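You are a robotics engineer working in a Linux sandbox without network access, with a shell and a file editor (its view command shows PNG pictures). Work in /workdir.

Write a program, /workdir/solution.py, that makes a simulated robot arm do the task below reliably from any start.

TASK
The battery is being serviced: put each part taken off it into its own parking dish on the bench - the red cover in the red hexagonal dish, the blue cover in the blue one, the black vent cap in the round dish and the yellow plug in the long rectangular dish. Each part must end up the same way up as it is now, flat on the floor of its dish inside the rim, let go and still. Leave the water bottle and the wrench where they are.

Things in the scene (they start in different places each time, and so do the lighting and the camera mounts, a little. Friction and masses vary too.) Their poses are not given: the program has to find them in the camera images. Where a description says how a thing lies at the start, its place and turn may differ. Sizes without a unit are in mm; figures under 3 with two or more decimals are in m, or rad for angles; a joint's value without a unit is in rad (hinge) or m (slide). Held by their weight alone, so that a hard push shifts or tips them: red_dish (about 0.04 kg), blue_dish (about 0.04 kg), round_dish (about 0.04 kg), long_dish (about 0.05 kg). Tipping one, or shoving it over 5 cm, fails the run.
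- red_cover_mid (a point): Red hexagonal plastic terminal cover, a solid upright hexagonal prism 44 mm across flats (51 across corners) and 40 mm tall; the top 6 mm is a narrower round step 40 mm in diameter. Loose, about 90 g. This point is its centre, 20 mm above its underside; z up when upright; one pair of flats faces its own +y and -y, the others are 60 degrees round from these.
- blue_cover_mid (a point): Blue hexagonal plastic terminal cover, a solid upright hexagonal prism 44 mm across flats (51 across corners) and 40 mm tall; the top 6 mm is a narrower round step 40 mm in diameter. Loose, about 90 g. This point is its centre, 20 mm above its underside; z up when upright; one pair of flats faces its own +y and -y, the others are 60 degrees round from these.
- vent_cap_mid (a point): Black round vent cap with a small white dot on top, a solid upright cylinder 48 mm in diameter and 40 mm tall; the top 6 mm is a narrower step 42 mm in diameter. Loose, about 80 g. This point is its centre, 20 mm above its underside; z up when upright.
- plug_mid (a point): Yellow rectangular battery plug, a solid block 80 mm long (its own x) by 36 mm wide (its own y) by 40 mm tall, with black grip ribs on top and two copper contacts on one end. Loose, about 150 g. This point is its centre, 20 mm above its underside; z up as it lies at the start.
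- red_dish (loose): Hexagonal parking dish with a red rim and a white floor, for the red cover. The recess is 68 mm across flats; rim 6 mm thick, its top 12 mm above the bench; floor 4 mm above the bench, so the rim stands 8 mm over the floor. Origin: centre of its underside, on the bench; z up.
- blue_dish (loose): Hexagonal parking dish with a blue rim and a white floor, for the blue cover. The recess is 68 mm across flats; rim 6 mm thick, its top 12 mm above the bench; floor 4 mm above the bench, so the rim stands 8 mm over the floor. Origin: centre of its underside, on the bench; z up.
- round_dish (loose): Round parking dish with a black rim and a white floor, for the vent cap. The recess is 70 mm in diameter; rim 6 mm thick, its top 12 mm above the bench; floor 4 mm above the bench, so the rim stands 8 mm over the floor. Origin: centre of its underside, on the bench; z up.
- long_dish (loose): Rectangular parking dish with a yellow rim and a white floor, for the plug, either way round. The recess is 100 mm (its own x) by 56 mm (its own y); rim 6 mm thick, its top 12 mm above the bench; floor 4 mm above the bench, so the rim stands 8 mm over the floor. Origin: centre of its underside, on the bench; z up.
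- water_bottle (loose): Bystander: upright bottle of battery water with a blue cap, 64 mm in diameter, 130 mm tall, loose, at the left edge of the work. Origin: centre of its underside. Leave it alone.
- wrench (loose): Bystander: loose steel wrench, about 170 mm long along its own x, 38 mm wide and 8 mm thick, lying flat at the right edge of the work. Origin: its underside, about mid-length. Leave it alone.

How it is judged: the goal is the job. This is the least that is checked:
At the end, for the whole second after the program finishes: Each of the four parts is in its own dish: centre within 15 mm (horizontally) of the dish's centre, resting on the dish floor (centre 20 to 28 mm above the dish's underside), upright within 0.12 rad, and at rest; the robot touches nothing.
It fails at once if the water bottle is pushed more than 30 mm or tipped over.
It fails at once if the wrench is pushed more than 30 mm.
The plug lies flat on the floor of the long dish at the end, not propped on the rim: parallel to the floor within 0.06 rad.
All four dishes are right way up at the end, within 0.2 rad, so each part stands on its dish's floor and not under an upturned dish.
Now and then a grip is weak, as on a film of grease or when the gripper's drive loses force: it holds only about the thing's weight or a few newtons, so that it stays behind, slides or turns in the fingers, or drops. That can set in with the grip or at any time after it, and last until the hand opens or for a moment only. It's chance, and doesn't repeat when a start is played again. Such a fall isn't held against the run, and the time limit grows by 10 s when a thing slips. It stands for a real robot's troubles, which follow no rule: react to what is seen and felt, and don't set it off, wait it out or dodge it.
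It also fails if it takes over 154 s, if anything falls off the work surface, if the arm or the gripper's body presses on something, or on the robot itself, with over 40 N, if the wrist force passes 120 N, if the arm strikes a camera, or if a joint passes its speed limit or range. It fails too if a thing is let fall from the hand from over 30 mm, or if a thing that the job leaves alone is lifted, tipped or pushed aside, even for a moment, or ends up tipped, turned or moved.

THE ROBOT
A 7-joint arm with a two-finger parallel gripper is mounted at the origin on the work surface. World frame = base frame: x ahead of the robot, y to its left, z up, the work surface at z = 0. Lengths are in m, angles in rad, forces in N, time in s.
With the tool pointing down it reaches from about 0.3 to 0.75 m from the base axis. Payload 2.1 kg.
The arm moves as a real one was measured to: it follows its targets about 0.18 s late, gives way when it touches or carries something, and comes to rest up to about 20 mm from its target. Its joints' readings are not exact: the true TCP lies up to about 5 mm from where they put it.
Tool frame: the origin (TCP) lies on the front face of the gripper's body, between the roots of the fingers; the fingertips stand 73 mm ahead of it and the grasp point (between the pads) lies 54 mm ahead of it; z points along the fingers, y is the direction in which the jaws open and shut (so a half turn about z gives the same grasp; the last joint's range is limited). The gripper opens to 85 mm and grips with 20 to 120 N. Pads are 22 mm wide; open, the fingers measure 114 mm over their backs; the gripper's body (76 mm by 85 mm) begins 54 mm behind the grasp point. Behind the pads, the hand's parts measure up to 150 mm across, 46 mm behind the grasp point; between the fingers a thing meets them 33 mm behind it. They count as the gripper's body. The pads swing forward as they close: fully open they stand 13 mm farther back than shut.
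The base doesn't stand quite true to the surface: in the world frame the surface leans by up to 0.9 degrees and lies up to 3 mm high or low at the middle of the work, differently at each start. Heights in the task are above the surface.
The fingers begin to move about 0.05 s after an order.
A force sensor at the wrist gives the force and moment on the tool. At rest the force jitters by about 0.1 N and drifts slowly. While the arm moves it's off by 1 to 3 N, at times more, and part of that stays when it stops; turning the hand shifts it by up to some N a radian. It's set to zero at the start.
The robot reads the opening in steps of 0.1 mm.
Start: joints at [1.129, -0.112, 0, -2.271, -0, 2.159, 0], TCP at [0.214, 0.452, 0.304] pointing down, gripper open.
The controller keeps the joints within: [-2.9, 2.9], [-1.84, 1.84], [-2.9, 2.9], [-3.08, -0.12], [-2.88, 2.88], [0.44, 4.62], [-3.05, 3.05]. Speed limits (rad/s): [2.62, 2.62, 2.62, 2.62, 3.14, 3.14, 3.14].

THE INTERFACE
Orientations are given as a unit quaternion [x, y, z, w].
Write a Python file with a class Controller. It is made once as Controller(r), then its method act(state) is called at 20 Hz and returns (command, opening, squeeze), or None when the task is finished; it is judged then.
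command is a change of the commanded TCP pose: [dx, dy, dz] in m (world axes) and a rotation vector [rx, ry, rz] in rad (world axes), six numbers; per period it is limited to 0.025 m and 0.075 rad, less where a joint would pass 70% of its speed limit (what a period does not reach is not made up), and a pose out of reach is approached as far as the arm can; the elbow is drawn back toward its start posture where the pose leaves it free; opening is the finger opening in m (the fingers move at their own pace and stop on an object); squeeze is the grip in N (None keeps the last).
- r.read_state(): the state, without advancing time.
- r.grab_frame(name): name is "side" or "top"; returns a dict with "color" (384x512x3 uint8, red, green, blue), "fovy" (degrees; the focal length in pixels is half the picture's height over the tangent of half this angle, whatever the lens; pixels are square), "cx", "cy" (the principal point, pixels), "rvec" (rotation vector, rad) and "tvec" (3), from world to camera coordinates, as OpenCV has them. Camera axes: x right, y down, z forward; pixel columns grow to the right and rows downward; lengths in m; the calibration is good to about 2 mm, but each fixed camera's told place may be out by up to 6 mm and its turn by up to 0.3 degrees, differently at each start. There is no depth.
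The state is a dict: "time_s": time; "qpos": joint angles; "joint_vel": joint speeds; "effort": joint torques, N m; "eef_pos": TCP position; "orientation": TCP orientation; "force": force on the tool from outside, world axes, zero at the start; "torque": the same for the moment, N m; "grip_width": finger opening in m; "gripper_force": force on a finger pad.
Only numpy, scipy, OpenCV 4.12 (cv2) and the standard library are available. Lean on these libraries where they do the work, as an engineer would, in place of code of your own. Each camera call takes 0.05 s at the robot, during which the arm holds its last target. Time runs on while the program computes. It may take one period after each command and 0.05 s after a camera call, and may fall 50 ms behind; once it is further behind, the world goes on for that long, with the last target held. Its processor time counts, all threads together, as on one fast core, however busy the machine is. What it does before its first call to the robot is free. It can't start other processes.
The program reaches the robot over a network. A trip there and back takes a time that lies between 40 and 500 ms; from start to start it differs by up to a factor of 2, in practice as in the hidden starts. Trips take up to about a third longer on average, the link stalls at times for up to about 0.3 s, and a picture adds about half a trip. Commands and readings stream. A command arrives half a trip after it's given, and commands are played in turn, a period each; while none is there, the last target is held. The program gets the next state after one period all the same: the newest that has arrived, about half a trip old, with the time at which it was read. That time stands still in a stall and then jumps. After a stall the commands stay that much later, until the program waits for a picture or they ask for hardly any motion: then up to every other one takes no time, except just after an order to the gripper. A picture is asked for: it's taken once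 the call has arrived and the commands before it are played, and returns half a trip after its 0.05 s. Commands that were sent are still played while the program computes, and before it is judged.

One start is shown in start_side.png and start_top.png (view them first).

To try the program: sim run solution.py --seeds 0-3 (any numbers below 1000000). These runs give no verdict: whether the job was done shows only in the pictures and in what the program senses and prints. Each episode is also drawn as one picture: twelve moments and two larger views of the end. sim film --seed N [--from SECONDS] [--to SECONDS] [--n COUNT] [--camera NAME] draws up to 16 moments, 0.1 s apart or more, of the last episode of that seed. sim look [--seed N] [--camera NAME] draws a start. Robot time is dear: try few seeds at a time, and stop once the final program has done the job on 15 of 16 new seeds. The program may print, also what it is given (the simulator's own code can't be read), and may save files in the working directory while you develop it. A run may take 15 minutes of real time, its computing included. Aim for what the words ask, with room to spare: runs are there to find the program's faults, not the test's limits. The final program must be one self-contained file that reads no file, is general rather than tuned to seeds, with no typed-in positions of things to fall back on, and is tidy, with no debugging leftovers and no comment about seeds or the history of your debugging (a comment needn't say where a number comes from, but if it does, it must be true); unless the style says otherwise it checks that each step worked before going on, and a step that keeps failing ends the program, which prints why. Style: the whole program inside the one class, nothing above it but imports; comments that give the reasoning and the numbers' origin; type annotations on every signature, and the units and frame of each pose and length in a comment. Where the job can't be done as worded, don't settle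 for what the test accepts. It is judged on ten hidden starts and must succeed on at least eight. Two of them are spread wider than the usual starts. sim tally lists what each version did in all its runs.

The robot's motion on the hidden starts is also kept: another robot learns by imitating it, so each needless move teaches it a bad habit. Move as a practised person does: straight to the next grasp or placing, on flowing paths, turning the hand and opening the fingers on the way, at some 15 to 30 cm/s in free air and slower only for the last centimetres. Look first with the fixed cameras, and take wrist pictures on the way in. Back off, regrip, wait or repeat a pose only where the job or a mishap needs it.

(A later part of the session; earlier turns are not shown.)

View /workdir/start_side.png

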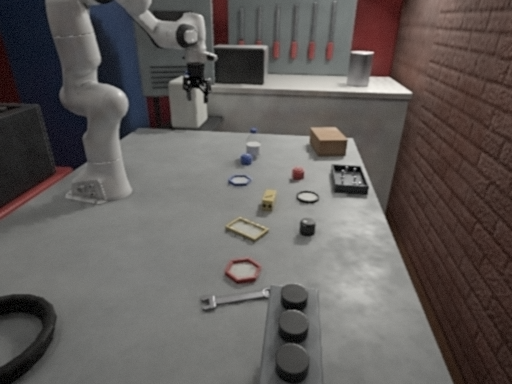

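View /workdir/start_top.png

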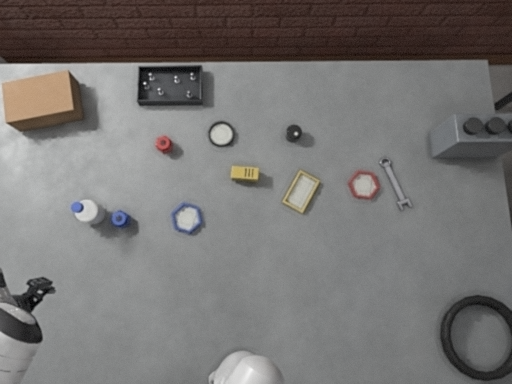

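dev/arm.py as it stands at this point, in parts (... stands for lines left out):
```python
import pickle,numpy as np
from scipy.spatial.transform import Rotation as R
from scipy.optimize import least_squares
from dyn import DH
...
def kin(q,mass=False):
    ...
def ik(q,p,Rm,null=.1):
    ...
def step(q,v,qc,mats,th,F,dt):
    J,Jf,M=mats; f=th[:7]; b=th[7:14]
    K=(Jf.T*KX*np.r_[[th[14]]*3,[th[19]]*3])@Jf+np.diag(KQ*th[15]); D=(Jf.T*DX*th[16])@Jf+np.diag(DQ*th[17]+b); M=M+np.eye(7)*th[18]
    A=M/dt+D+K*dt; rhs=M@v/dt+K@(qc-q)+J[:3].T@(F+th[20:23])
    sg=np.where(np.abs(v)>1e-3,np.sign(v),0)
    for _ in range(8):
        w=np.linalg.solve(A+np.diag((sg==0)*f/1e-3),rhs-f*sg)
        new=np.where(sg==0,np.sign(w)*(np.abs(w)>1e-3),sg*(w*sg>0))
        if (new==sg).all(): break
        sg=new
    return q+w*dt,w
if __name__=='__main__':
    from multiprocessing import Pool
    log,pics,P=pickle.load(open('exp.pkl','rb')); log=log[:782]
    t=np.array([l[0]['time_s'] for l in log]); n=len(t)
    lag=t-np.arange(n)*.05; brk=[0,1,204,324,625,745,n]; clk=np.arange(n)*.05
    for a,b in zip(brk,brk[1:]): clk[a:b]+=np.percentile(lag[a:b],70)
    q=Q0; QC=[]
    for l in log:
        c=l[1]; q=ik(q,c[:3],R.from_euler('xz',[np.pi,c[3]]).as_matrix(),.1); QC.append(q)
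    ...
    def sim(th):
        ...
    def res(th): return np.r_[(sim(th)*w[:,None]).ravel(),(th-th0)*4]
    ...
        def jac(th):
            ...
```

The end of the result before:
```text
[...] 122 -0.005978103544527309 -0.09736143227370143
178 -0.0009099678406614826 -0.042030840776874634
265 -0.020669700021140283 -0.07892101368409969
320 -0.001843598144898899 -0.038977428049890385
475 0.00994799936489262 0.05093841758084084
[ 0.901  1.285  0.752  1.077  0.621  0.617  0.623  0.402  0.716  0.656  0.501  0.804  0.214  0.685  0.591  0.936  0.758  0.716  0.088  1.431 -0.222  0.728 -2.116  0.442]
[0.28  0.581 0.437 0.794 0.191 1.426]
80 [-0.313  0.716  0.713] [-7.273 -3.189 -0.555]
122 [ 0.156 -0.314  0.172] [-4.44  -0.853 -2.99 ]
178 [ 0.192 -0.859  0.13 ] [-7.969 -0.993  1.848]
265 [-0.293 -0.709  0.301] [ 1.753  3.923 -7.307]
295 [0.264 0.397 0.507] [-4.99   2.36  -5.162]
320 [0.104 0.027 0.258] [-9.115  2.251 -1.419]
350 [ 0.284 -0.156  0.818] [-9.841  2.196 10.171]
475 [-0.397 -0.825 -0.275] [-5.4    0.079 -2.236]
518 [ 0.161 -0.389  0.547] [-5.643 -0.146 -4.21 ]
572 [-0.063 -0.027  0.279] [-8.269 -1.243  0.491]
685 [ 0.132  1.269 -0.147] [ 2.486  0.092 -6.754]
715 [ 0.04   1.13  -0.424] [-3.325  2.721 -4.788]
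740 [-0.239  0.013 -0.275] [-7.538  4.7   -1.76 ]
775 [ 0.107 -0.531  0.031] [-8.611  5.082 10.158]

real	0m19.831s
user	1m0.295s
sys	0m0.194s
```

```bash
cd /workdir/dev; sed -i 's/as_matrix(),.1)/as_matrix(),.03)/; s/null=.1)/null=.03)/' arm.py; OMP_NUM_THREADS=1 python3 arm.py | head -11
cd ..; cat > solution.py <<'E'
from collections import deque
from itertools import permutations
from typing import Any, Generator, Optional, Sequence

import cv2
import numpy as np
from scipy.linalg import block_diag
from scipy.optimize import least_squares
from scipy.spatial.transform import Rotation


class Controller:
    """Parks four battery parts, each in its own dish.

    The top camera finds the things and a shape model is fitted to each. One Kalman
    filter holds their places together with the errors of both cameras, of the bench
    and of the arm, so each part that is set down and seen improves the next placing.
    The job is a generator that moves a reference pose once a period; `track` turns
    that pose into commands.

    Units are m, rad, N and s, and the frame is the world frame, unless a comment says
    otherwise. A "pose" is [x, y, z, yaw]: for a thing, the centre of its underside and
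    the heading of its own x; for the hand, the TCP as the joints report it, pointing
    down, and the heading of the tool's x (the jaws move at right angles to that).
    """

    Steps = Generator[None, None, Any]  # a piece of the job; it yields once a period

    # Things 0 to 3 are the parts; part i belongs in dish i + 4.
    NAMES = ("red cover", "blue cover", "vent cap", "plug",
             "red dish", "blue dish", "round dish", "long dish")
    COVERS, CAP, PLUG = (0, 1), 2, 3
    SYMMETRY = (np.pi / 3, np.pi / 3, 0.0, np.pi) * 2  # turn that repeats the shape; 0: round
    # Sizes from the task, m.
    WIDTH = (0.044, 0.044, 0.048, 0.036)  # between the pads
    PART_HEIGHT, FLOOR, RIM = 0.040, 0.004, 0.012
    BOTTLE_RADIUS, BOTTLE_HEIGHT = 0.032, 0.130
    FULL_OPENING, FINGER_LENGTH = 0.085, 0.073

    # TCP above a part's underside, m. The fingertips are then about 17 mm up: they pass
    # over the rims, and the pads hold the part at and above its centre of mass.
    GRIP_HEIGHT = 0.088
    SQUEEZE = 50.0  # N; the parts are solid and weigh 1.5 N at most
    PERIOD = 0.05  # s
    CRUISE, CLIMB, TURN_RATE = 0.27, 0.17, 1.1  # m/s across, m/s up or down, rad/s
    MAX_TRIES = 4  # per part

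    # The Franka arm's modified Denavit-Hartenberg rows (a in m, d in m, twist in
    # quarter turns), and the flange and the TCP along the last axis, m.
    LINKS = ((0, 0.333, 0), (0, 0, -1), (0, 0.316, 1), (0.0825, 0, 1),
             (-0.0825, 0.384, -1), (0, 0, 1), (0.088, 0, 1))
    FLANGE, TOOL = 0.107, 0.208
    # A spring-and-friction model fitted to a recording of this arm.
    JOINT_FRICTION = np.array([0.9, 1.3, 0.75, 1.1, 0.6, 0.6, 0.6])  # N m
    JOINT_STIFFNESS = np.array([38, 28, 47, 24, 33, 24, 9.5])  # N m/rad
    FLANGE_STIFFNESS = np.array([450, 450, 450, 21, 21, 21])  # N/m, then N m/rad

    # Where things stand in the filter's state. Each camera has a shift (m) and a turn
    # (rad); the bench a height (m) and two slopes; the arm an outward, a sideways and
    # an upward error (m); each thing the x, y, z of its underside (m).
    CAMERA = {"top": 0, "side": 6}
    BENCH, ARM, THINGS = 12, 15, 18

    # Plan views of the bench, m: the cell size, and the corner that lets them take in
    # all that the arm reaches in front of it.
    CELL, PLAN_CORNER, PLAN_SIZE = 0.003, np.array([0.15, -0.66]), (230, 440)

    def __init__(self, r: Any) -> None:
        cv2.setNumThreads(1)
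        self.robot = r
        self.state: dict = {}
        self.script = self.job()
        self.opening = self.FULL_OPENING

        # Each thing is a stack of prisms (outline in its own frame, bottom, top), m.
        # A flat one is a face of another colour: a cover's dark centre, a dish's
        # mouth and floor.
        cover = [(self.polygon(6, 0.044), 0, 0.034), (self.polygon(16, 0.040), 0.034, 0.040),
                 (self.polygon(12, 0.016), 0.040, 0.040)]
        cap = [(self.polygon(16, 0.048), 0, 0.034), (self.polygon(16, 0.042), 0.034, 0.040)]
        self.shapes = [cover, cover, cap, [(self.rectangle(0.080, 0.036), 0, 0.040)]]
        hexagonal = (self.polygon(6, 0.080), self.polygon(6, 0.068))
        for outer, recess in (hexagonal, hexagonal,
                              (self.polygon(20, 0.082), self.polygon(20, 0.070)),
                              (self.rectangle(0.112, 0.068), self.rectangle(0.100, 0.056))):
            self.shapes.append([(outer, 0, self.RIM), (recess, self.RIM, self.RIM),
                                (recess, self.FLOOR, self.FLOOR)])

        # The standard deviations are about half the limits that the task gives.
        camera = [0.003] * 3 + [0.0025] * 3
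        spread = camera * 2 + [0.002, 0.008, 0.008] + [0.002] * 3 + [0.1] * 24
        self.mean, self.cov = np.zeros(len(spread)), np.diag(np.square(spread))
        self.yaws = np.zeros(8)
        self.bottle = np.zeros(2)  # x, y of its axis
        self.middle = np.zeros(2)  # x, y of the middle of the work
        self.todo = set(range(4))  # parts still to be moved
        self.unseen: set[int] = set()  # parts set down and not yet checked by camera
        self.seated: set[int] = set()  # parts that were felt to reach their dish's floor

        self.ref = np.zeros(4)  # the pose the hand should have now
        self.trail: deque = deque(maxlen=20)  # the last second's reference poses
        self.sent_position, self.sent_turn = np.zeros(3), Rotation.identity()
        self.push = np.zeros(6)  # offset against friction: m, then a rotation vector
        self.bias = np.zeros(6)  # offset against sag, in the same form
        self.miss = np.zeros(6)  # how far the hand is off the path, in the same form
        self.pressing = False  # contact is expected, so height errors are not corrected

    def act(self, state: dict) -> Optional[tuple[np.ndarray, float, float]]:
        self.state = state
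        try:
            next(self.script)
        except StopIteration:
            print("Done: all four parts were seen in their dishes.")
            return None
        except RuntimeError as reason:
            print(f"Stopped: {reason}")
            return None
        return self.track(), float(self.opening), self.SQUEEZE

    # ------------------------------------------------------------------ the job

    def job(self) -> Steps:
        self.start_tracking()
        self.survey()
        tries = [0] * 4
        while self.todo:
            part, pick_yaw, place_yaw = self.choose()
            tries[part] += 1
            if tries[part] > self.MAX_TRIES:
                raise RuntimeError(f"the {self.NAMES[part]} is not parked after "
                                   f"{self.MAX_TRIES} tries.")
            if not ((yield from self.pick(part, pick_yaw))
                    and (yield from self.place(part, place_yaw))):
                yield from self.find_again(part)
            if not self.todo:
                yield from self.final_check()

    def pick(self, part: int, yaw: float) -> Steps:
        """Go to the part and grip it. Returns whether it is held."""
        goal = self.hand_pose(self.pose(part)[:3] + [0, 0, self.GRIP_HEIGHT], yaw)
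        opening = self.grip_opening(part, yaw)[0]
        # The hand is lined up 40 mm above the grip, before the fingertips pass the part's top.
        path = self.route(goal, [(0.040, 0.09), (0.015, 0.06)], opening, None)
        start_height, free = self.ref[2], deque(maxlen=10)
        for pose in self.and_stay(path, 2.5):
            self.ref = pose
            if pose[2] > min(start_height + 0.025, goal[2] + 0.04):
                self.opening = opening  # clear of the last part by now
            yield
            off = self.grip_point() - goal[:3] + [0, 0, self.FINGER_LENGTH]
            if off[2] > 0.035 or np.hypot(*off[:2]) > 0.03 or not free:
                free.append(self.state["force"][2])
            elif self.state["force"][2] - np.median(free) > 8.0:  # above the 3 N of motion
                print(f"A finger landed on something at the {self.NAMES[part]}.")
                return False
            # The readings are older than the order to close will be when it arrives,
            # so the last millimetres are covered by then.
            if pose is path[-1] and abs(off[2]) < 0.005 and np.hypot(*off[:2]) < 0.004:
                break

        self.opening = 0.0
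        yield
        self.todo.discard(part)
        self.check_parked()  # the arm must stand while the fingers close, so this is free
        widths: deque = deque(maxlen=3)
        for _ in range(50):
            yield
            widths.append(self.state["grip_width"])
            if len(widths) == 3 and np.ptp(widths) < 0.0005 and widths[-1] < opening - 0.005:
                break
        # A cover caught by its corners is 7 mm wider than across its flats.
        if not -0.003 < widths[-1] - self.WIDTH[part] < 0.009:
            print(f"The grip on the {self.NAMES[part]} is {widths[-1] * 1000:.0f} mm wide.")
            yield from self.release(opening)
            return False
        self.centre_in_jaws(part)
        return True

    def place(self, part: int, yaw: float) -> Steps:
        """Carry the held part to its dish and set it down. Returns False if it is lost."""
        gripped = self.state
        goal = self.placing_pose(part, yaw)
        # The path ends 2 mm under the expected floor, so the part comes to bear lightly.
        path = self.route(goal - [0, 0, 0.002, 0], [(0.032, 0.07), (0.016, 0.035)],
                          self.WIDTH[part], part)
        touch = yield from self.lower(part, path, goal)
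        # Half the rim's 8 mm tells it from the floor.
        if touch is not None and touch[0] > 0.0045:
            touch = yield from self.feel_for_floor(part, goal, touch)
        if touch is None:
            print(f"The {self.NAMES[part]} slipped out of the fingers.")
            return False

        self.move_with_hand(part, gripped)
        on_floor = abs(touch[0]) <= 0.0045
        if on_floor:
            self.seated.add(part)
        else:
            self.seated.discard(part)
            self.forget(part, 0.004)
        self.rest_on_bench(part, self.FLOOR, 0.001)
        # Opening only a little keeps the fingers off the rim and the neighbours.
        yield from self.release(self.state["grip_width"] + 0.016)
        self.unseen.add(part)
        return True

    def lower(self, part: int, path: list[np.ndarray], goal: np.ndarray) -> Steps:
        """Follow a path that ends in the dish until the held part bears on something.

        Returns the height of the touch above `goal` (m) and the level direction from the
        hand's axis to the point touched, or None if the part is lost on the way.
        """
        # If nothing is felt, creep 5 mm further and no more: under a weak grip the
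        # fingers would slide down the part into the dish with next to no force.
        path = path + [path[-1]] * 6 + [path[-1] - [0, 0, 0.0005 * k, 0] for k in range(1, 11)]
        free, felt = deque(maxlen=8), 0
        height = np.inf
        for pose in self.and_stay(path, 0.9):
            if not felt:
                self.ref = pose
            self.pressing = np.linalg.norm(self.ref[:3] - goal[:3]) < 0.03
            yield
            if self.state["grip_width"] < self.WIDTH[part] - 0.008:
                return None
            off = self.grip_point() - goal[:3] + [0, 0, self.FINGER_LENGTH]
            height = off[2]
            wrench = np.r_[self.state["force"], self.state["torque"]]
            change = wrench - np.median(free, axis=0) if free else np.zeros(6)
            # On the slow last stretch the force wavers by under 1 N.
            near = self.pressing and np.hypot(*off[:2]) < 0.015
            felt = felt + 1 if near and change[2] > (1.8 if height < 0.014 else 4.0) else 0
            if felt >= 2:
                lever = np.array([-change[4], change[3]])  # from moment = lever x force
                return height, lever / (np.linalg.norm(lever) + 1e-9)
            if not felt and (height > 0.006 or len(free) < 3):
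                free.append(wrench)
        return height, np.zeros(2)

    def feel_for_floor(self, part: int, goal: np.ndarray,
                       touch: tuple[float, np.ndarray]) -> Steps:
        """After an early touch, try again 8 mm away from the side that touched.

        A part that was on the rim now goes lower. One that does not has slid down in the
        fingers and was on the floor already, so it is put back in the middle.
        """
        print(f"The {self.NAMES[part]} touched {touch[0] * 1000:.0f} mm early.")
        first = touch[0]
        for shift in (-0.008 * touch[1], np.zeros(2)):
            aim = goal + np.r_[shift, 0, 0]
            up = np.array([0, 0, first + 0.006, 0])
            end = aim + [0, 0, max(first - 0.010, -0.002), 0]
            path = self.glide([np.r_[self.ref[:2], goal[2:]] + up, aim + up, end],
                              [0.06, 0.03, 0.025])
            for self.ref in path[:len(path) // 2]:  # the old contact is still being read
                yield
            touch = yield from self.lower(part, path[len(path) // 2:], aim)
            if touch is None or touch[0] < first - 0.004:
                break
        return touch

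    def release(self, opening: float) -> Steps:
        """Open the fingers to `opening` (m) and see that they let go."""
        held = self.state["grip_width"]
        self.opening = min(opening, self.FULL_OPENING)
        for _ in range(60):
            yield
            width, loaded = self.state["grip_width"], self.state["gripper_force"] > 3.0
            if width > held + 0.005 and loaded:
                self.opening = held + 0.005  # the finger backs are pressing on something
            elif width > self.opening - 0.003 and not loaded:
                return
        raise RuntimeError("the fingers do not open.")

    def find_again(self, part: int) -> Steps:
        """After a miss or a slip, get the arm out of the picture and look for the part."""
        self.todo.add(part)
        # It lies where it was, under the hand, or on the line between the two.
        spots = np.linspace(self.pose(part)[:2], self.state["eef_pos"][:2], 4)
        for margin in (0.05, 0.11, 0.17):  # m kept in view around those spots
            yield from self.stand_clear(spots, margin)
            if self.locate_lost(self.look("top"), part):
                return
        raise RuntimeError(f"the {self.NAMES[part]} is not to be seen standing within reach.")

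    def final_check(self) -> Steps:
        """Withdraw far enough for the top camera to see the parts not yet checked."""
        for margin in (0.07, 0.12):  # m; the first takes in a whole dish
            yield from self.stand_clear([self.pose(i)[:2] for i in self.unseen], margin)
            self.check_parked()
            if not self.unseen:
                return
        raise RuntimeError("the arm hides a dish, so the result cannot be checked.")

    def stand_clear(self, spots: Sequence[np.ndarray], margin: float) -> Steps:
        """Go to the nearest pose that leaves `margin` (m) in view round each spot (x, y)."""
        radius, bearing = np.hypot(*self.ref[:2]), np.arctan2(self.ref[1], self.ref[0])
        options = [np.array([r * np.cos(bearing + a), r * np.sin(bearing + a),
                             self.GRIP_HEIGHT + 0.08, self.ref[3] + a])
                   for r in np.arange(max(radius, 0.36), 0.35, -0.06)
                   for a in np.arange(-1.2, 1.21, 0.1) if abs(bearing + a) < 1.1]
        distances = [np.linalg.norm(option[:2] - self.ref[:2]) for option in options]
        for index in np.argsort(distances):
            goal = options[index]
            if (np.linalg.norm(goal[:2] - self.bottle) > 0.14
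                    and self.in_view(spots, margin, self.joints_for(goal))):
                break
        start_height = self.ref[2]
        for self.ref in self.route(goal, [], self.FULL_OPENING, None):
            if self.ref[2] > start_height + 0.03:
                self.opening = max(self.opening, 0.07)
            yield
        for _ in range(3):  # the arm's own lag; the picture waits for the commands
            yield

    # ----------------------------------------------------------------- planning

    def choose(self) -> tuple[int, float, float]:
        """The next part, and the hand's yaw for picking and for placing it.

        Costs are in m of travel: the shortest round of the parts left, plus turning,
        plus a price on tight room, which puts off a part that another one blocks.
        """
        options = []
        for part in self.todo:
            here, dish = self.pose(part), self.pose(part + 4)
            tour = min(self.tour_length((part,) + rest)
                       for rest in permutations(self.todo - {part}))
            step = self.SYMMETRY[part] or np.pi / 12
            for pick_yaw in self.hand_yaws(here, here[3] if self.SYMMETRY[part] else self.ref[3], step):
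                room = self.grip_opening(part, pick_yaw)[1]
                for place_yaw in self.hand_yaws(dish, dish[3] if self.SYMMETRY[part] else pick_yaw, step):
                    turn = abs(place_yaw - pick_yaw)
                    if turn > (np.pi if part == self.PLUG else 1.6):
                        continue
                    hand = np.r_[dish[:2], dish[2] + self.FLOOR + self.GRIP_HEIGHT, place_yaw]
                    room_there = self.room(hand[None], self.WIDTH[part] + 0.016, part)[0]
                    cost = tour + 0.1 * abs(pick_yaw - self.ref[3]) + 0.12 * turn
                    cost += sum(40 * max(0.018 - gap, 0) + 200 * max(0.006 - gap, 0)
                                for gap in (room, room_there))
                    if len(self.todo) == 4:
                        # Nothing is calibrated yet. The camera's error cancels along the
                        # pads if the part is not turned, and flats forgive more than the cap.
                        cost += 0.2 * turn + 0.25 * (part == self.CAP)
                    options.append((cost, part, pick_yaw, place_yaw))
        return min(options)[1:]

    def tour_length(self, order: Sequence[int]) -> float:
        """Level distance (m) from the hand through these parts and their dishes."""
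        stops = [self.ref[:2]] + [self.pose(i + k)[:2] for i in order for k in (0, 4)]
        return float(np.linalg.norm(np.diff(stops, axis=0), axis=1).sum())

    def hand_yaws(self, pose: np.ndarray, base: float, step: float) -> np.ndarray:
        """Yaws `base` + k `step` at a pose that keep the last joint 0.5 rad off its stops."""
        yaws = base + step * np.arange(-24, 25)
        return yaws[np.abs(yaws - np.arctan2(pose[1], pose[0])) < 2.5]

    def grip_opening(self, part: int, yaw: float) -> tuple[float, float]:
        """The opening for coming down on a part, and the room left outside the hand, m.

        It is 16 mm a side, for the cameras' error, or as much as is left outside the
        fingers where a neighbour stands close.
        """
        hand = np.r_[self.pose(part)[:3] + [0, 0, self.GRIP_HEIGHT], yaw]
        for gap in (0.016, 0.013, 0.010, 0.008):
            opening = self.WIDTH[part] + 2 * gap
            room = self.room(hand[None], opening, part)[0]
            if room > gap - 0.003:
                break
        return opening, room

    def room(self, poses: np.ndarray, opening: float, ignore: Optional[int],
             load: bool = False) -> np.ndarray:
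        """Least gap (m) from the hand at each pose to the bottle and the other parts.

        The hand is a few boxes (half sizes along the tool's x and y, and reach below
        the TCP, m, from the task's figures); `load` adds the part `ignore` to them.
        """
        boxes = [(0.013, opening / 2 + 0.016, self.FINGER_LENGTH),
                 (0.020, 0.065 + 0.12 * opening, 0.030), (0.043, 0.043, 0.0)]
        if load:
            boxes.append((*self.shapes[ignore][0][0].max(axis=0), self.GRIP_HEIGHT))
        boxes = np.array(boxes)
        # Obstacles are points round the top edges.
        points = [np.c_[self.polygon(24, 2 * self.BOTTLE_RADIUS) + self.bottle,
                        np.full(24, self.BOTTLE_HEIGHT)]]
        for other in set(range(4)) - {ignore}:
            pose, corners = self.pose(other), self.shapes[other][0][0]
            edge = np.linspace(corners, np.roll(corners, 1, axis=0), 32 // len(corners),
                               endpoint=False).reshape(-1, 2)
            points.append(np.c_[edge @ self.planar(pose[3]).T + pose[:2],
                                np.full(len(edge), pose[2] + self.PART_HEIGHT)])
        dx, dy, dz = np.moveaxis(np.vstack(points)[None] - poses[:, None, :3], 2, 0)
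        cos, sin = np.cos(poses[:, 3:]), np.sin(poses[:, 3:])
        local = np.stack([np.abs(cos * dx + sin * dy), np.abs(cos * dy - sin * dx), -dz], axis=-1)
        outside = local[:, :, None] - boxes
        gaps = np.linalg.norm(np.maximum(outside, 0), axis=-1) + np.minimum(outside.max(axis=-1), 0)
        return gaps.min(axis=(1, 2))

    def route(self, goal: np.ndarray, approach: list[tuple[float, float]], opening: float,
              held: Optional[int]) -> list[np.ndarray]:
        """The lowest arch from the reference to `goal` that clears everything.

        `approach` lists the stretches of the upright way down, as (height above the goal
        in m, speed from there on in m/s). Low is also safest, should the part drop.
        """
        start = self.ref
        lift = np.array([0, 0, 1, 0])
        down = [goal + height * lift for height, _ in approach] + [goal]
        low = start[2] < self.GRIP_HEIGHT + 0.03
        span = np.linalg.norm(goal[:2] - start[:2])
        best, best_room = [], -np.inf
        for level in self.GRIP_HEIGHT + np.array([0.045, 0.06, 0.075, 0.095, 0.12, 0.16]):
            for slope in (0.07, 0.02):  # m over which the arch rises and falls
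                share = min(slope / max(span, 1e-3), 0.4)
                rise, fall = start + share * (goal - start), goal + share * (start - goal)
                rise[2], fall[2] = level, level
                rise[3], fall[3] = start[3] + (rise[3] - start[3]) / 2, goal[3]
                # Go straight up first: out of the dish, or clear of the part just parked.
                up = max(0.022 if held is not None else 0.035, level - start[2] - slope / 2)
                points = [start + up * lift, rise] if low else []
                points += [fall, down[0] + max(level - slope / 2 - down[0][2], 0) * lift] + down
                speeds = ([self.CLIMB, self.CRUISE * 0.85] * low
                          + [self.CRUISE, self.CRUISE * 0.65, self.CLIMB]
                          + [speed for _, speed in approach])
                path = self.glide(points, speeds)
                poses = np.array(path)
                # At the two ends the room is what the choice of grip made it.
                away = np.minimum(np.linalg.norm(poses[:, :2] - start[:2], axis=1),
                                  np.linalg.norm(poses[:, :2] - goal[:2], axis=1))
                gaps = self.room(poses, opening, held, held is not None)
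                spare = (gaps - np.minimum(away / 2, 0.018))[away > 0.012].min(initial=1.0)
                if spare >= 0:
                    return path
                if spare > best_room + 0.002:
                    best, best_room = path, spare
        return best

    def glide(self, points: list[np.ndarray], speeds: list[float]) -> list[np.ndarray]:
        """One pose a period from the reference through `points`, each leg at its speed (m/s).

        Averaging over half a second rounds the corners and eases the start and stop.
        """
        nodes = np.array([self.ref] + points)
        legs = np.diff(nodes, axis=0)
        times = np.r_[0, np.cumsum(np.maximum(np.linalg.norm(legs[:, :3], axis=1) / speeds,
                                              np.abs(legs[:, 3]) / self.TURN_RATE) + 1e-6)]
        window = np.hanning(12)[1:-1]
        pad = (len(window) - 1) * self.PERIOD
        clock = np.arange(self.PERIOD - pad, times[-1] + pad + self.PERIOD, self.PERIOD)
        return list(np.transpose([np.convolve(np.interp(clock, times, axis), window / window.sum(),
                                              "valid") for axis in nodes.T]))

    def and_stay(self, path: list[np.ndarray], seconds: float) -> list[np.ndarray]:
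        """The path with its last pose kept on, for readings that arrive late."""
        return path + [path[-1]] * round(seconds / self.PERIOD)

    # ------------------------------------------------------------------ the arm

    def start_tracking(self) -> None:
        self.sent_position = np.array(self.state["eef_pos"], float)
        self.sent_turn = Rotation.from_quat(self.state["orientation"])
        heading = self.sent_turn.apply([1, 0, 0])
        self.ref = np.r_[self.sent_position, np.arctan2(heading[1], heading[0])]
        self.trail.extend([self.ref] * 2)

    def track(self) -> np.ndarray:
        """The command that keeps the hand on the reference.

        The arm is a soft spring with dry friction, which alone would leave it up to 10 mm
        short. The target is offset by what overcomes each joint's friction; a slow
        integrator takes out the sag.
        """
        velocity = (self.ref - self.trail[-1]) / self.PERIOD
        self.trail.append(self.ref)
        # The link's delay varies, so the error is taken to the nearest recent reference.
        here, turn = self.grip_point(), Rotation.from_quat(self.state["orientation"])
        trail = np.array(self.trail)
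        gaps = trail[:, :3] - [0, 0, self.FINGER_LENGTH] - here
        legs = np.diff(gaps, axis=0)
        along = np.clip(-(gaps[:-1] * legs).sum(axis=1) / ((legs ** 2).sum(axis=1) + 1e-12), 0, 1)
        gaps = gaps[:-1] + along[:, None] * legs
        k = np.linalg.norm(gaps, axis=1).argmin()
        yaw = trail[k, 3] + along[k] * (trail[k + 1, 3] - trail[k, 3])
        self.miss = np.r_[gaps[k], (self.pointing_down(yaw) * turn.inv()).as_rotvec()]
        miss = np.clip(self.miss, -0.02, 0.02) * [1, 1, not self.pressing, 1, 1, 1]

        origins, axes = self.kinematics(self.state["qpos"])
        jacobian = self.jacobian(origins, axes, self.TOOL)
        flange = self.jacobian(origins, axes, self.FLANGE)
        stiffness = flange.T * self.FLANGE_STIFFNESS @ flange + np.diag(self.JOINT_STIFFNESS)
        inverse = np.linalg.pinv(self.jacobian(origins, axes, self.TOOL + self.FINGER_LENGTH))
        moving = np.tanh(inverse @ np.r_[velocity[:3], 0, 0, velocity[3]] / self.V0)
        # A joint at rest is leant on toward its goal with less than its friction, which
        # narrows the dead band and cannot make it overshoot.
        calm = np.exp(-np.linalg.norm(legs[k]) / self.PERIOD / self.VC)
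        effort = moving + (1 - np.abs(moving)) * self.KP * calm * np.tanh(inverse @ miss / self.E0)
        push = jacobian @ np.linalg.solve(stiffness, self.JOINT_FRICTION * effort * self.FF)
        self.push += 0.5 * (push - self.push)
        self.bias = np.clip(self.bias + self.KI * self.PERIOD * calm * miss, -0.025, 0.025)

        offset = self.push + self.bias
        shift = self.ref[:3] + offset[:3] - self.sent_position
        twist = (Rotation.from_rotvec(offset[3:]) * self.pointing_down(self.ref[3])
                 * self.sent_turn.inv()).as_rotvec()
        # Just inside the interface's limits, so that the sum of the commands is known.
        shift *= min(1, 0.024 / (np.linalg.norm(shift) + 1e-9))
        twist *= min(1, 0.072 / (np.linalg.norm(twist) + 1e-9))
        self.sent_position = self.sent_position + shift
        self.sent_turn = Rotation.from_rotvec(twist) * self.sent_turn
        return np.r_[shift, twist]

    V0, VC, KP, E0, FF, KI = 0.03, 0.1, 0.7, 0.004, 1.0, 0.8

    def grip_point(self, state: Optional[dict] = None) -> np.ndarray:
        """Where the joints put the point between the fingertips."""
        state = state or self.state
        return state["eef_pos"] + Rotation.from_quat(state["orientation"]).apply(
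            [0, 0, self.FINGER_LENGTH])

    def kinematics(self, joints: np.ndarray) -> tuple[np.ndarray, np.ndarray]:
        """The origin and the axis of each of the seven joints."""
        frame, frames = np.eye(4), []
        for (a, d, twist), angle in zip(self.LINKS, joints):
            ct, st, c, s = 1 - abs(twist), twist, np.cos(angle), np.sin(angle)
            frame = frame @ np.array([[c, -s, 0, a], [s * ct, c * ct, -st, -d * st],
                                      [s * st, c * st, ct, d * ct], [0, 0, 0, 1]])
            frames.append(frame)
        return np.array(frames)[:, :3, 3], np.array(frames)[:, :3, 2]

    @staticmethod
    def jacobian(origins: np.ndarray, axes: np.ndarray, ahead: float) -> np.ndarray:
        """The 6 x 7 Jacobian of the point `ahead` (m) of the last joint, along its axis."""
        return np.vstack([np.cross(axes, origins[-1] + ahead * axes[-1] - origins).T, axes.T])

    def joints_for(self, pose: np.ndarray) -> np.ndarray:
        """Joint angles that bring the TCP to a pose's place, the elbow upright."""
        joints = np.array(self.state["qpos"], float) * [0, 1, 0, 1, 0, 1, 1]
        joints[0] = np.arctan2(pose[1], pose[0])
        for _ in range(4):
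            origins, axes = self.kinematics(joints)
            error = np.r_[pose[:3] - origins[-1] - self.TOOL * axes[-1], np.cross(axes[-1], [0, 0, -1])]
            joints[1::2] += np.linalg.pinv(self.jacobian(origins, axes, self.TOOL)[:, 1::2]) @ error
        return joints

    def in_view(self, spots: Sequence[np.ndarray], margin: float, joints: np.ndarray) -> bool:
        """Whether the top camera sees the bench `margin` (m) round each spot (x, y)."""
        origins, axes = self.kinematics(joints)
        # The arm as a chain of 70 mm balls, from the shoulder to the TCP.
        chain = np.vstack([origins[1:], origins[-1] + self.TOOL * axes[-1]])
        balls = np.linspace(chain[:-1], chain[1:], 6).reshape(-1, 3)
        scale = self.top_eye[2] / (self.top_eye[2] - balls[:, 2])
        shadows = self.top_eye[:2] + (balls[:, :2] - self.top_eye[:2]) * scale[:, None]
        gaps = np.linalg.norm(np.array(spots)[:, None] - shadows, axis=2) - 0.07 * scale
        return bool(gaps.min() > margin)

    # --------------------------------------------------------------- the filter

    def pose(self, thing: int) -> np.ndarray:
        return np.r_[self.block(self.THINGS + 3 * thing) @ self.mean, self.yaws[thing]]

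    def block(self, start: int) -> np.ndarray:
        """The matrix that picks three entries out of the filter's state."""
        return np.eye(3, len(self.mean), start)

    def update(self, model: np.ndarray, surprise: np.ndarray, noise: float) -> bool:
        """Kalman update, unless the surprise is over four standard deviations."""
        spread = model @ self.cov @ model.T + noise ** 2 * np.eye(len(model))
        if surprise @ np.linalg.solve(spread, surprise) > 16:
            return False
        gain = np.linalg.solve(spread, model @ self.cov).T
        self.mean = self.mean + gain @ surprise
        self.cov = self.cov - gain @ spread @ gain.T
        return True

    def move_thing(self, thing: int, model: np.ndarray, constant: np.ndarray, noise: float) -> None:
        """Make a thing's place `model` @ state + `constant`, give or take `noise` (m)."""
        rows = slice(self.THINGS + 3 * thing, self.THINGS + 3 * thing + 3)
        step = np.eye(len(self.mean))
        step[rows] = model
        self.mean, self.cov = step @ self.mean, step @ self.cov @ step.T
        self.mean[rows] += constant
        self.forget(thing, noise)

    def forget(self, thing: int, distance: float) -> None:
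        """Allow that a thing has moved by about `distance` (m)."""
        pick = self.block(self.THINGS + 3 * thing)
        self.cov = self.cov + distance ** 2 * pick.T @ pick

    def rest_on_bench(self, thing: int, height: float, noise: float) -> None:
        """Tell the filter that a thing's underside is `height` (m) above the bench."""
        lean = np.r_[1, self.pose(thing)[:2] - self.middle]
        model = self.block(self.THINGS + 3 * thing)[2:] - lean @ self.block(self.BENCH)
        self.update(model, height - model @ self.mean, noise)

    def arm_error(self, point: np.ndarray) -> np.ndarray:
        """Maps the state to the true TCP less the reported one; it turns with the arm."""
        return block_diag(self.planar(np.arctan2(point[1], point[0])), 1) @ self.block(self.ARM)

    def hand_pose(self, point: np.ndarray, yaw: float) -> np.ndarray:
        """The pose to ask for so that the true TCP is at `point`."""
        return np.r_[point - self.arm_error(point) @ self.mean, yaw]

    def centre_in_jaws(self, part: int) -> None:
        """Closing has pushed the part to the middle of the jaws and squared it to them."""
        turn, grip = Rotation.from_quat(self.state["orientation"]), self.grip_point()
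        jaw = turn.apply([0, 1, 0]) * [1, 1, 0]
        across = np.outer(jaw, jaw)
        model = (np.eye(3) - across) @ self.block(self.THINGS + 3 * part) + across @ self.arm_error(grip)
        self.move_thing(part, model, across @ grip, 0.0005)
        self.yaws[part] = np.arctan2(-jaw[0], jaw[1]) + np.pi

    def move_with_hand(self, part: int, gripped: dict) -> None:
        """Move the part as the hand has moved since the state `gripped`."""
        turn = (Rotation.from_quat(self.state["orientation"])
                * Rotation.from_quat(gripped["orientation"]).inv())
        then, now, matrix = self.grip_point(gripped), self.grip_point(), turn.as_matrix()
        model = matrix @ (self.block(self.THINGS + 3 * part) - self.arm_error(then)) + self.arm_error(now)
        self.move_thing(part, model, now - matrix @ then, 0.001)
        self.yaws[part] += turn.as_rotvec()[2]

    def placing_pose(self, part: int, yaw: float) -> np.ndarray:
        """The hand's pose that sets the part just gripped in the middle of its dish's floor."""
        grip = self.grip_point()
        hang = self.pose(part)[:3] - grip - self.arm_error(grip) @ self.mean
        turn = self.pointing_down(yaw) * Rotation.from_quat(self.state["orientation"]).inv()
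        return self.hand_pose(self.pose(part + 4)[:3] - turn.apply(hang)
                              + [0, 0, self.FLOOR + self.FINGER_LENGTH], yaw)

    def seen_model(self, view: dict, thing: int) -> np.ndarray:
        """Maps the state to where a thing appears if the camera stands as it is told to."""
        start, ray = self.CAMERA[view["name"]], self.pose(thing)[:3] - view["eye"]
        return (self.block(self.THINGS + 3 * thing) + self.block(start)
                + np.cross(np.eye(3), ray).T @ self.block(start + 3))

    def apparent(self, view: dict, thing: int) -> np.ndarray:
        return np.r_[self.seen_model(view, thing) @ self.mean, self.yaws[thing]]

    def observe(self, view: dict, thing: int, seen: np.ndarray, noise: float) -> bool:
        """Update the filter with a fitted pose, which is good to `noise` pixels."""
        expected = self.apparent(view, thing)[:3]
        pixel = self.project(view, expected)
        slope = (self.project(view, expected + 1e-4 * np.eye(3)) - pixel).T / 1e-4
        return self.update(slope @ self.seen_model(view, thing),
                           self.project(view, seen[:3]) - pixel, noise)

    # ------------------------------------------------------------------- seeing

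    def survey(self) -> None:
        """Find everything from the top; the side view then adds the bench's height and lean."""
        for _ in range(3):
            top = self.look("top")
            parts, dishes = self.colour_maps(top, 0.03), self.colour_maps(top, 0.01)
            found = [self.search(parts if i < 4 else dishes, i) for i in range(8)]
            missing = [self.NAMES[i] for i in range(8) if found[i][1] < 0.4]
            if not missing:
                break
        else:
            raise RuntimeError(f"the top camera does not show the {', '.join(missing)}.")
        self.top_eye = top["eye"]
        self.middle = np.mean([pose[:2] for pose, _ in found], axis=0)
        for thing, (pose, _) in enumerate(found):
            self.put(thing, pose, 0.0)
        for thing in range(8):
            if not self.measure(top, [thing]):
                raise RuntimeError(f"what was taken for the {self.NAMES[thing]} has another shape.")
        self.find_bottle(top)

        # The cameras may disagree by some pixels: a first round finds by how much.
        side = self.look("side")
        shift = np.zeros(4)
        for final in (False, True):
            poses = [self.apparent(side, thing) + shift for thing in range(8)]
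            fits = {}
            for thing in range(8) if final else range(4, 8):
                others = [self.silhouette(side, i, poses[i]) for i in range(8) if i != thing]
                seen, quality, share = self.fit(side, [thing], [poses[thing]], others, False)
                if quality > 0.7 and share > 0.8:
                    fits[thing] = seen[0]
            if fits and not final:
                shift = np.median([fits[thing] - poses[thing] for thing in fits], axis=0)
        for thing, seen in fits.items():
            self.observe(side, thing, seen, 0.25)

    def put(self, thing: int, pose: np.ndarray, height: float) -> None:
        """Start a thing afresh in the filter, near `pose` and `height` (m) above the bench."""
        self.move_thing(thing, np.zeros((3, len(self.mean))), pose[:3], 0.02)
        self.yaws[thing] = pose[3]
        self.rest_on_bench(thing, height, 0.0002)

    def measure(self, top: dict, group: list[int]) -> bool:
        """Fit things that overlap in the top view (lowest first), and update the filter."""
        poses = [self.apparent(top, thing) for thing in group]
        others = [self.silhouette(top, i, self.apparent(top, i))
                  for i in range(8) if i not in group]
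        # A cover's corners stand out by about a pixel, so its yaw is tried from three starts.
        twists = (0, -0.35, 0.35) if group[-1] in self.COVERS else (0,)
        seen, quality = None, -np.inf
        for twist in twists:
            result = self.fit(top, group, poses[:-1] + [poses[-1] + [0, 0, 0, twist]], others, True)
            if result[1] > quality:
                seen, quality = result[:2]
        self.last_quality = quality
        if quality < 0.5:
            return False
        for thing, pose in zip(group, seen):
            self.yaws[thing] = pose[3]
            if not self.observe(top, thing, pose, 0.25):
                self.put(thing, pose, self.FLOOR * (thing + 4 in group))  # it has been moved
                self.observe(top, thing, pose, 0.25)
        return True

    def check_parked(self) -> None:
        """Look at the parts set down since the last look; any that is amiss is due again."""
        joints = self.joints_for(self.ref)
        parts = [i for i in self.unseen if self.in_view([self.pose(i)[:2]], 0.045, joints)]
        if not parts:
            return
        top = self.look("top")
        for part in parts:
            self.unseen.discard(part)
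            self.forget(part + 4, 0.0005)
            if not self.measure(top, [part + 4, part]) and not self.locate_lost(top, part):
                raise RuntimeError(f"the {self.NAMES[part]} is not standing where it was put.")
            # A part propped on the rim leans inward and looks about 6 mm better placed
            # than it is, so more room is asked of one that was not felt to be seated.
            if self.rim_gap(part) < (0.001 if part in self.seated else 0.0065):
                print(f"The {self.NAMES[part]} is not well inside its dish.")
                self.todo.add(part)

    def rim_gap(self, part: int) -> float:
        """The least level distance (m) from a part to its dish's rim; negative if over it."""
        return float(self.depth_inside(self.footprint(part + 4, 1), self.footprint(part, 0)).min())

    def footprint(self, thing: int, prism: int) -> np.ndarray:
        pose = self.pose(thing)
        return self.shapes[thing][prism][0] @ self.planar(pose[3]).T + pose[:2]

    def locate_lost(self, top: dict, part: int) -> bool:
        """Search the whole bench for a part, and measure it with any dish it has met."""
        pose, score = self.search(self.colour_maps(top, 0.03), part)
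        self.last_score = score
        if score < (0.72 if part == 1 else 0.45):  # the bottle's blue cap scores up to 0.68
            return False
        self.seated.discard(part)
        self.put(part, pose, 0.0)
        gaps = {dish: self.depth_inside(self.footprint(dish, 0), self.footprint(part, 0)).max()
                for dish in range(4, 8)}
        dishes = [dish for dish, gap in gaps.items() if gap > -0.008]
        if any(gaps[dish] > 0.003 for dish in dishes):
            self.put(part, pose, self.FLOOR)
        for dish in dishes:
            self.forget(dish, 0.01)
            self.rest_on_bench(dish, 0.0, 0.0002)
        return self.measure(top, dishes + [part])

    def find_bottle(self, top: dict) -> None:
        """The bottle's cap is the blue spot that is neither the cover nor its dish."""
        blue = self.colour_maps(top, self.BOTTLE_HEIGHT)[1]
        cells = self.plan_cells()
        pixels = self.project(top, np.dstack([cells, np.full(blue.shape, self.BOTTLE_HEIGHT)]))
        for thing in (1, 5):
            outline = self.silhouette(top, thing, self.apparent(top, thing))
            blue[self.depth_inside(outline, pixels.reshape(-1, 2)).reshape(blue.shape) > -3] = 0
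        reach = np.linalg.norm(cells, axis=2) < 0.85
        _, score, _, (column, row) = cv2.minMaxLoc(cv2.GaussianBlur(blue, (0, 0), 3.0),
                                                   reach.astype(np.uint8))
        if score < 0.3:
            raise RuntimeError("the water bottle is not to be seen, so it cannot be avoided.")
        self.bottle = cells[row, column]

    def look(self, name: str) -> dict:
        """A picture with its 3 x 4 projection matrix and the camera's told place."""
        frame = self.robot.grab_frame(name)
        focal = frame["color"].shape[0] / 2 / np.tan(np.radians(frame["fovy"]) / 2)
        lens = np.array([[focal, 0, frame["cx"]], [0, focal, frame["cy"]], [0, 0, 1]])
        turn, shift = Rotation.from_rotvec(frame["rvec"]).as_matrix(), np.array(frame["tvec"])
        return {"name": name, "image": frame["color"].astype(np.float32),
                "matrix": lens @ np.c_[turn, shift], "eye": -turn.T @ shift}

    @staticmethod
    def project(view: dict, points: np.ndarray) -> np.ndarray:
        rays = points @ view["matrix"][:, :3].T + view["matrix"][:, 3]
        return rays[..., :2] / rays[..., 2:]

    def plan_cells(self) -> np.ndarray:
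        """The x, y of each cell of a plan view; x runs along the rows."""
        return self.PLAN_CORNER + self.CELL * np.dstack(np.meshgrid(*map(np.arange, self.PLAN_SIZE)))

    def colour_maps(self, view: dict, height: float) -> list[np.ndarray]:
        """Plan views at `height` (m), 0 to 1, of red, blue, black, yellow and white."""
        cell_to_world = np.array([[self.CELL, 0, self.PLAN_CORNER[0]],
                                  [0, self.CELL, self.PLAN_CORNER[1]], [0, 0, height], [0, 0, 1]])
        plan = cv2.warpPerspective(view["image"], view["matrix"] @ cell_to_world, self.PLAN_SIZE,
                                   flags=cv2.INTER_LINEAR | cv2.WARP_INVERSE_MAP)
        # The grey bench fills most of the view and serves as the reference for colour
        # and, locally, for brightness. The ramps' ends were read off sample pictures.
        plan /= np.median(plan.reshape(-1, 3)[::7], axis=0)
        light = plan.mean(axis=2)
        bench = cv2.medianBlur(np.clip(light * 100, 1, 255).astype(np.uint8), 61) / 100
        r, g, b = np.moveaxis(plan / (light[..., None] + 0.1), 2, 0)
        red = np.interp(r - g - np.abs(g - b), [0.08, 0.25], [0, 1])
        blue = np.interp(b - np.maximum(r, g), [0.08, 0.25], [0, 1])
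        yellow = np.interp(np.minimum(r, g) - b - 0.5 * np.abs(r - g), [0.06, 0.2], [0, 1])
        grey = 1 - np.maximum.reduce([red, blue, yellow])
        black = np.interp(light / bench, [0.55, 0.75], [1, 0]) * grey
        white = np.interp(light / bench, [0.9, 1.2], [0, 1]) * grey
        return [layer.astype(np.float32) for layer in (red, blue, black, yellow, white)]

    def search(self, maps: list[np.ndarray], thing: int) -> tuple[np.ndarray, float]:
        """The pose within reach that best matches a thing's colour and outline; 1 is perfect."""
        cells = self.plan_cells()
        reach = ((cells[..., 0] > 0.27) & (np.linalg.norm(cells, axis=2) < 0.8)).astype(np.uint8)
        outline = self.shapes[thing][0][0]
        best = (np.zeros(4), -np.inf)
        for yaw in np.arange(0, self.SYMMETRY[thing] or 0.1, np.pi / 12):
            # The colour counts for the thing where it should be, and against it elsewhere.
            whole = self.stamp(outline, yaw)
            around = cv2.dilate(whole, np.ones((7, 7))) - cv2.dilate(whole, np.ones((3, 3)))
            if thing < 4:
                weighted = [(1, self.stamp(0.9 * outline, yaw)), (-0.7, around)]
            else:
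                recess = self.shapes[thing][1][0]
                rim = self.stamp(0.97 * outline, yaw) - self.stamp(0.97 * recess, yaw)
                weighted = [(1, rim), (-1, self.stamp(0.8 * recess, yaw)), (-0.7, around)]
            scores = cv2.filter2D(maps[thing % 4], -1, sum(w * m / m.sum() for w, m in weighted))
            if thing == self.CAP:  # its white dot tells it from other dark things
                scores *= 0.5 + 0.5 * cv2.dilate(maps[4], self.stamp(0.6 * outline, 0).astype(np.uint8))
            _, score, _, (column, row) = cv2.minMaxLoc(scores, reach)
            if score > best[1]:
                best = (np.r_[cells[row, column], 0, yaw], score)
        return best

    def stamp(self, outline: np.ndarray, yaw: float) -> np.ndarray:
        """An outline turned by `yaw` and filled in, in plan view cells."""
        corners = np.round((outline @ self.planar(yaw).T / self.CELL + 25) * 16).astype(np.int32)
        return cv2.fillConvexPoly(np.zeros((51, 51), np.float32), corners, 1, shift=4)

    def fit(self, view: dict, things: list[int], poses: list[np.ndarray],
            others: list[np.ndarray], free_yaw: bool) -> tuple[np.ndarray, float, float]:
        """Slide and turn drawings of things (farthest first) until they match the picture.

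        The colour of each face is solved for at every step, so the lighting need not be
        known. Pixels in the outlines `others` are left out. Returns the poses, the share
        of the picture's variance that is explained, and the share of the pixels used.
        """
        outlines = [self.silhouette(view, thing, pose) for thing, pose in zip(things, poses)]
        corners = np.vstack(outlines)
        low = np.maximum(corners.min(axis=0) - 5, 0).astype(int)
        high = np.minimum(corners.max(axis=0) + 7, view["image"].shape[1::-1]).astype(int)
        if (high - low).min() < 12:  # at or beyond the picture's edge
            return np.array(poses), 0.0, 0.0
        patch = view["image"][low[1]:high[1], low[0]:high[0]]
        pixels = np.dstack(np.meshgrid(*map(np.arange, low, high))).reshape(-1, 2).astype(float)
        near = np.max([self.depth_inside(outline, pixels) for outline in outlines], axis=0) > -3
        used = near & np.all([self.depth_inside(other, pixels) < -1 for other in others], axis=0)
        if used.sum() < 50:
            return np.array(poses), 0.0, 0.0
        # Shadows and glare disturb the brightness far more than the hue.
        data = cv2.cvtColor(patch, cv2.COLOR_RGB2YCrCb).reshape(-1, 3)[used] * [0.15, 1, 1]
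        bearing = np.arctan2(*(pixels - corners.mean(axis=0)).T)
        waves = np.array([wave(k * bearing) for k in (1, 2) for wave in (np.cos, np.sin)])
        free = np.array([[True, True, False, free_yaw and self.SYMMETRY[thing] > 0]
                         for thing in things])

        def posed(change: np.ndarray) -> np.ndarray:
            """The poses after a change, whose unit is 1 mm or 0.04 rad."""
            steps = np.zeros(free.shape)
            steps[free] = change
            return poses + steps * [0.001, 0.001, 0, 0.04]

        def residuals(change: np.ndarray) -> np.ndarray:
            layers = np.ones((1, len(pixels)))  # each face's share of each pixel
            for thing, pose in zip(things, posed(change)):
                depths = [self.depth_inside(face, pixels) for face in self.faces(view, thing, pose)]
                if thing >= 4:  # the floor shows only through the mouth
                    depths[-1] = np.minimum(depths[-1], depths[-2])
                for cover in np.clip(np.array(depths) + 0.5, 0, 1):
                    layers = np.vstack([layers * (1 - cover), cover])
            # Waves round the thing take up the shading of its sides and its shadow.
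            basis = np.vstack([layers, layers[1] * waves[:2], layers[0] * waves])
            basis = np.ascontiguousarray(basis.T.reshape(*patch.shape[:2], -1), np.float32)
            # A face too thin to show its colour takes that of its neighbours.
            unit = np.eye(basis.shape[2])
            ties = np.vstack([np.diff(unit[1:len(layers)], axis=0), unit[len(layers):]])
            errors = []
            # Blur of the brightness and of the hue, in pixels, as fitted to sample pictures.
            for blur, channels, count in ((0.8, data[:, :1], len(unit)),
                                          (2.0, data[:, 1:], len(layers) + 2)):
                drawn = cv2.GaussianBlur(basis, (0, 0), blur, borderType=cv2.BORDER_REPLICATE)
                drawn = drawn.reshape(len(pixels), -1)[used, :count].astype(float)
                normal = drawn.T @ drawn + (0.1 * ties.T @ ties + 1e-6 * unit)[:count, :count]
                errors.append(drawn @ np.linalg.solve(normal, drawn.T @ channels) - channels)
            return np.hstack(errors).ravel()

        def slopes(change: np.ndarray) -> np.ndarray:
            base = residuals(change)
            return np.transpose([(residuals(change + step) - base) / 0.2
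                                 for step in 0.2 * np.eye(len(change))])

        result = least_squares(residuals, np.zeros(free.sum()), slopes, loss="soft_l1", f_scale=4,
                               x_scale=3.0, ftol=2e-3, max_nfev=12)
        quality = 1 - (result.fun ** 2).sum() / ((data - data.mean(axis=0)) ** 2).sum()
        return posed(result.x), float(quality), float(used.sum() / near.sum())

    def faces(self, view: dict, thing: int, pose: np.ndarray) -> list[np.ndarray]:
        """Outlines in the picture (pixels) of each prism's sides and top, in drawing order."""
        faces = []
        for outline, bottom, top in self.shapes[thing]:
            ring, count = outline @ self.planar(pose[3]).T + pose[:2], len(outline)
            pixels = self.project(view, np.c_[np.r_[ring, ring], np.repeat([bottom, top], count) + pose[2]])
            if top > bottom:
                faces.append(self.hull(pixels))
            faces.append(pixels[count:])
        return faces

    def silhouette(self, view: dict, thing: int, pose: np.ndarray) -> np.ndarray:
        return self.hull(np.vstack(self.faces(view, thing, pose)))

    # ----------------------------------------------------------------- geometry

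    @staticmethod
    def hull(points: np.ndarray) -> np.ndarray:
        return points[cv2.convexHull(points.astype(np.float32), returnPoints=False)[:, 0]]

    @staticmethod
    def depth_inside(outline: np.ndarray, points: np.ndarray) -> np.ndarray:
        """How far each point lies inside a convex outline, in their unit; negative outside."""
        edges = np.roll(outline, -1, axis=0) - outline
        normals = edges[:, ::-1] * [-1, 1] / (np.hypot(*edges.T)[:, None] + 1e-12)
        offsets = (normals * outline).sum(axis=1)
        inward = np.sign((normals @ outline.mean(axis=0) - offsets).sum())
        return (inward * (normals @ points.T - offsets[:, None])).min(axis=0)

    @staticmethod
    def polygon(sides: int, flats: float) -> np.ndarray:
        """Corners of a regular polygon `flats` (m) across; a hexagon's flats face +y and -y."""
        angles = np.arange(sides) * 2 * np.pi / sides
        return flats / 2 / np.cos(np.pi / sides) * np.c_[np.cos(angles), np.sin(angles)]

    @staticmethod
    def rectangle(length: float, width: float) -> np.ndarray:
        return np.array([[1, 1], [-1, 1], [-1, -1], [1, -1]]) * [length / 2, width / 2]

    @staticmethod
    def planar(yaw: float) -> np.ndarray:
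        return np.array([[np.cos(yaw), -np.sin(yaw)], [np.sin(yaw), np.cos(yaw)]])

    @staticmethod
    def pointing_down(yaw: float) -> Rotation:
        return Rotation.from_euler("xz", [np.pi, yaw])
E
cat > dev/off.py <<'E'
import sys,pickle,time,numpy as np
sys.path.insert(0,'/workdir')
from solution import Controller
np.set_printoptions(precision=1,suppress=True,linewidth=200)
class Rb:
    def __init__(s,sd): s.fr,s.st=pickle.load(open(f'/workdir/dev/s{sd}.pkl','rb'))
    def grab_frame(s,n): return s.fr[0 if n=='top' else 1]
def make(sd,C=Controller):
    r=Rb(sd); c=C(r); c.state=r.st; c.start_tracking(); c.survey(); return c
if __name__=='__main__':
  class C(Controller):
    def update(s,m,e,n):
        sp=m@s.cov@m.T+n*n*np.eye(len(m)); 
        if len(m)==2: s.nis.append(e@np.linalg.solve(sp,e))
        return super().update(m,e,n)
    def measure(s,*a):
        r=super().measure(*a); s.q.append(s.last_quality*100); return r
  for sd in range(12):
    C.nis=[]; C.q=[]; t=time.process_time(); c=make(sd,C); t1=time.process_time(); ch=c.choose(); t2=time.process_time()
    print(sd,'%.2f %.2f'%(t1-t,t2-t1),'bottle',c.bottle*1e3,'bench',c.mean[12:15]*1e3,np.sqrt(np.diag(c.cov))[[12,13,14,18,19,20]]*1e3,'nis',np.array(c.nis[8:]),'q',np.array(c.q))
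    out=[]
    while c.todo:
        p,a,b=c.choose(); op,room=c.grip_opening(p,a); t=time.process_time()
        g=c.hand_pose(c.pose(p)[:3]+[0,0,c.GRIP_HEIGHT],a); pa=c.route(g,[(.04,.09),(.015,.06)],op,None); c.ref=g
        g=c.hand_pose(c.pose(p+4)[:3]+[0,0,c.GRIP_HEIGHT+.004],b); pb=c.route(g,[(.032,.07),(.016,.035)],c.WIDTH[p],p); c.ref=g
        c.put(p,c.pose(p+4),.004); c.todo.discard(p)
        out.append('%d y%.1f>%.1f op%.0f room%.0f h%.0f/%.0f T%.1f/%.1f c%.2f'%(p,a,b,op*1e3,room*1e3,np.array(pa)[:,2].max()*1e3,np.array(pb)[:,2].max()*1e3,len(pa)/20,len(pb)/20,time.process_time()-t))
    print('    ',' | '.join(out))
E
OMP_NUM_THREADS=1 python3 dev/off.py
```

```text
50 -0.2680239807164996 -0.17626693131538912
65 -0.23289788715029255 -0.26002115294912587
80 -0.18566733780298952 -0.214310316934547
122 -0.09523269142765864 -0.09736143227370143
178 -0.047992301156262365 -0.042030840776874634
265 -0.07693745796964302 -0.07892101368409969
320 -0.03581015120919857 -0.038977428049890385
475 0.0358353734530458 0.05093841758084084
[ 0.304  1.31   0.177  1.075  1.01   0.621  0.678  0.489  0.58   0.565  0.444  0.584  0.008  0.458  0.494  1.068  0.656  0.84   0.113  1.157  0.116  0.566 -2.007  0.437]
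[0.25  0.256 0.373 0.361 0.276 0.295]
80 [-0.048 -0.276  0.447] [-7.273 -3.189 -0.555]
0 0.71 0.07 bottle [579. 426.] bench [-0.1  1.6  5.1] [1.8 4.2 3.4 2.9 3.4 2. ] nis [0.6 1.4 0.4 0.2 0.1 1.3 0.1 0.3] q [98.5 98.2 56.7 95.1 94.5 94.6 95.5 93.2]
Traceback (most recent call last):
  File "/workdir/dev/off.py", line 24, in <module>
    g=c.hand_pose(c.pose(p)[:3]+[0,0,c.GRIP_HEIGHT],a); pa=c.route(g,[(.04,.09),(.015,.06)],op,None); c.ref=g
                                                           ~~~~~~~^^^^^^^^^^^^^^^^^^^^^^^^^^^^^^^^^^
  File "/workdir/solution.py", line 422, in route
    speeds = ([self.CLIMB, self.CRUISE * 0.85] * low
              ~~~~~~~~~~~~~~~~~~~~~~~~~~~~~~~~~^~~~~
TypeError: can't multiply sequence by non-int of type 'numpy.bool'
```

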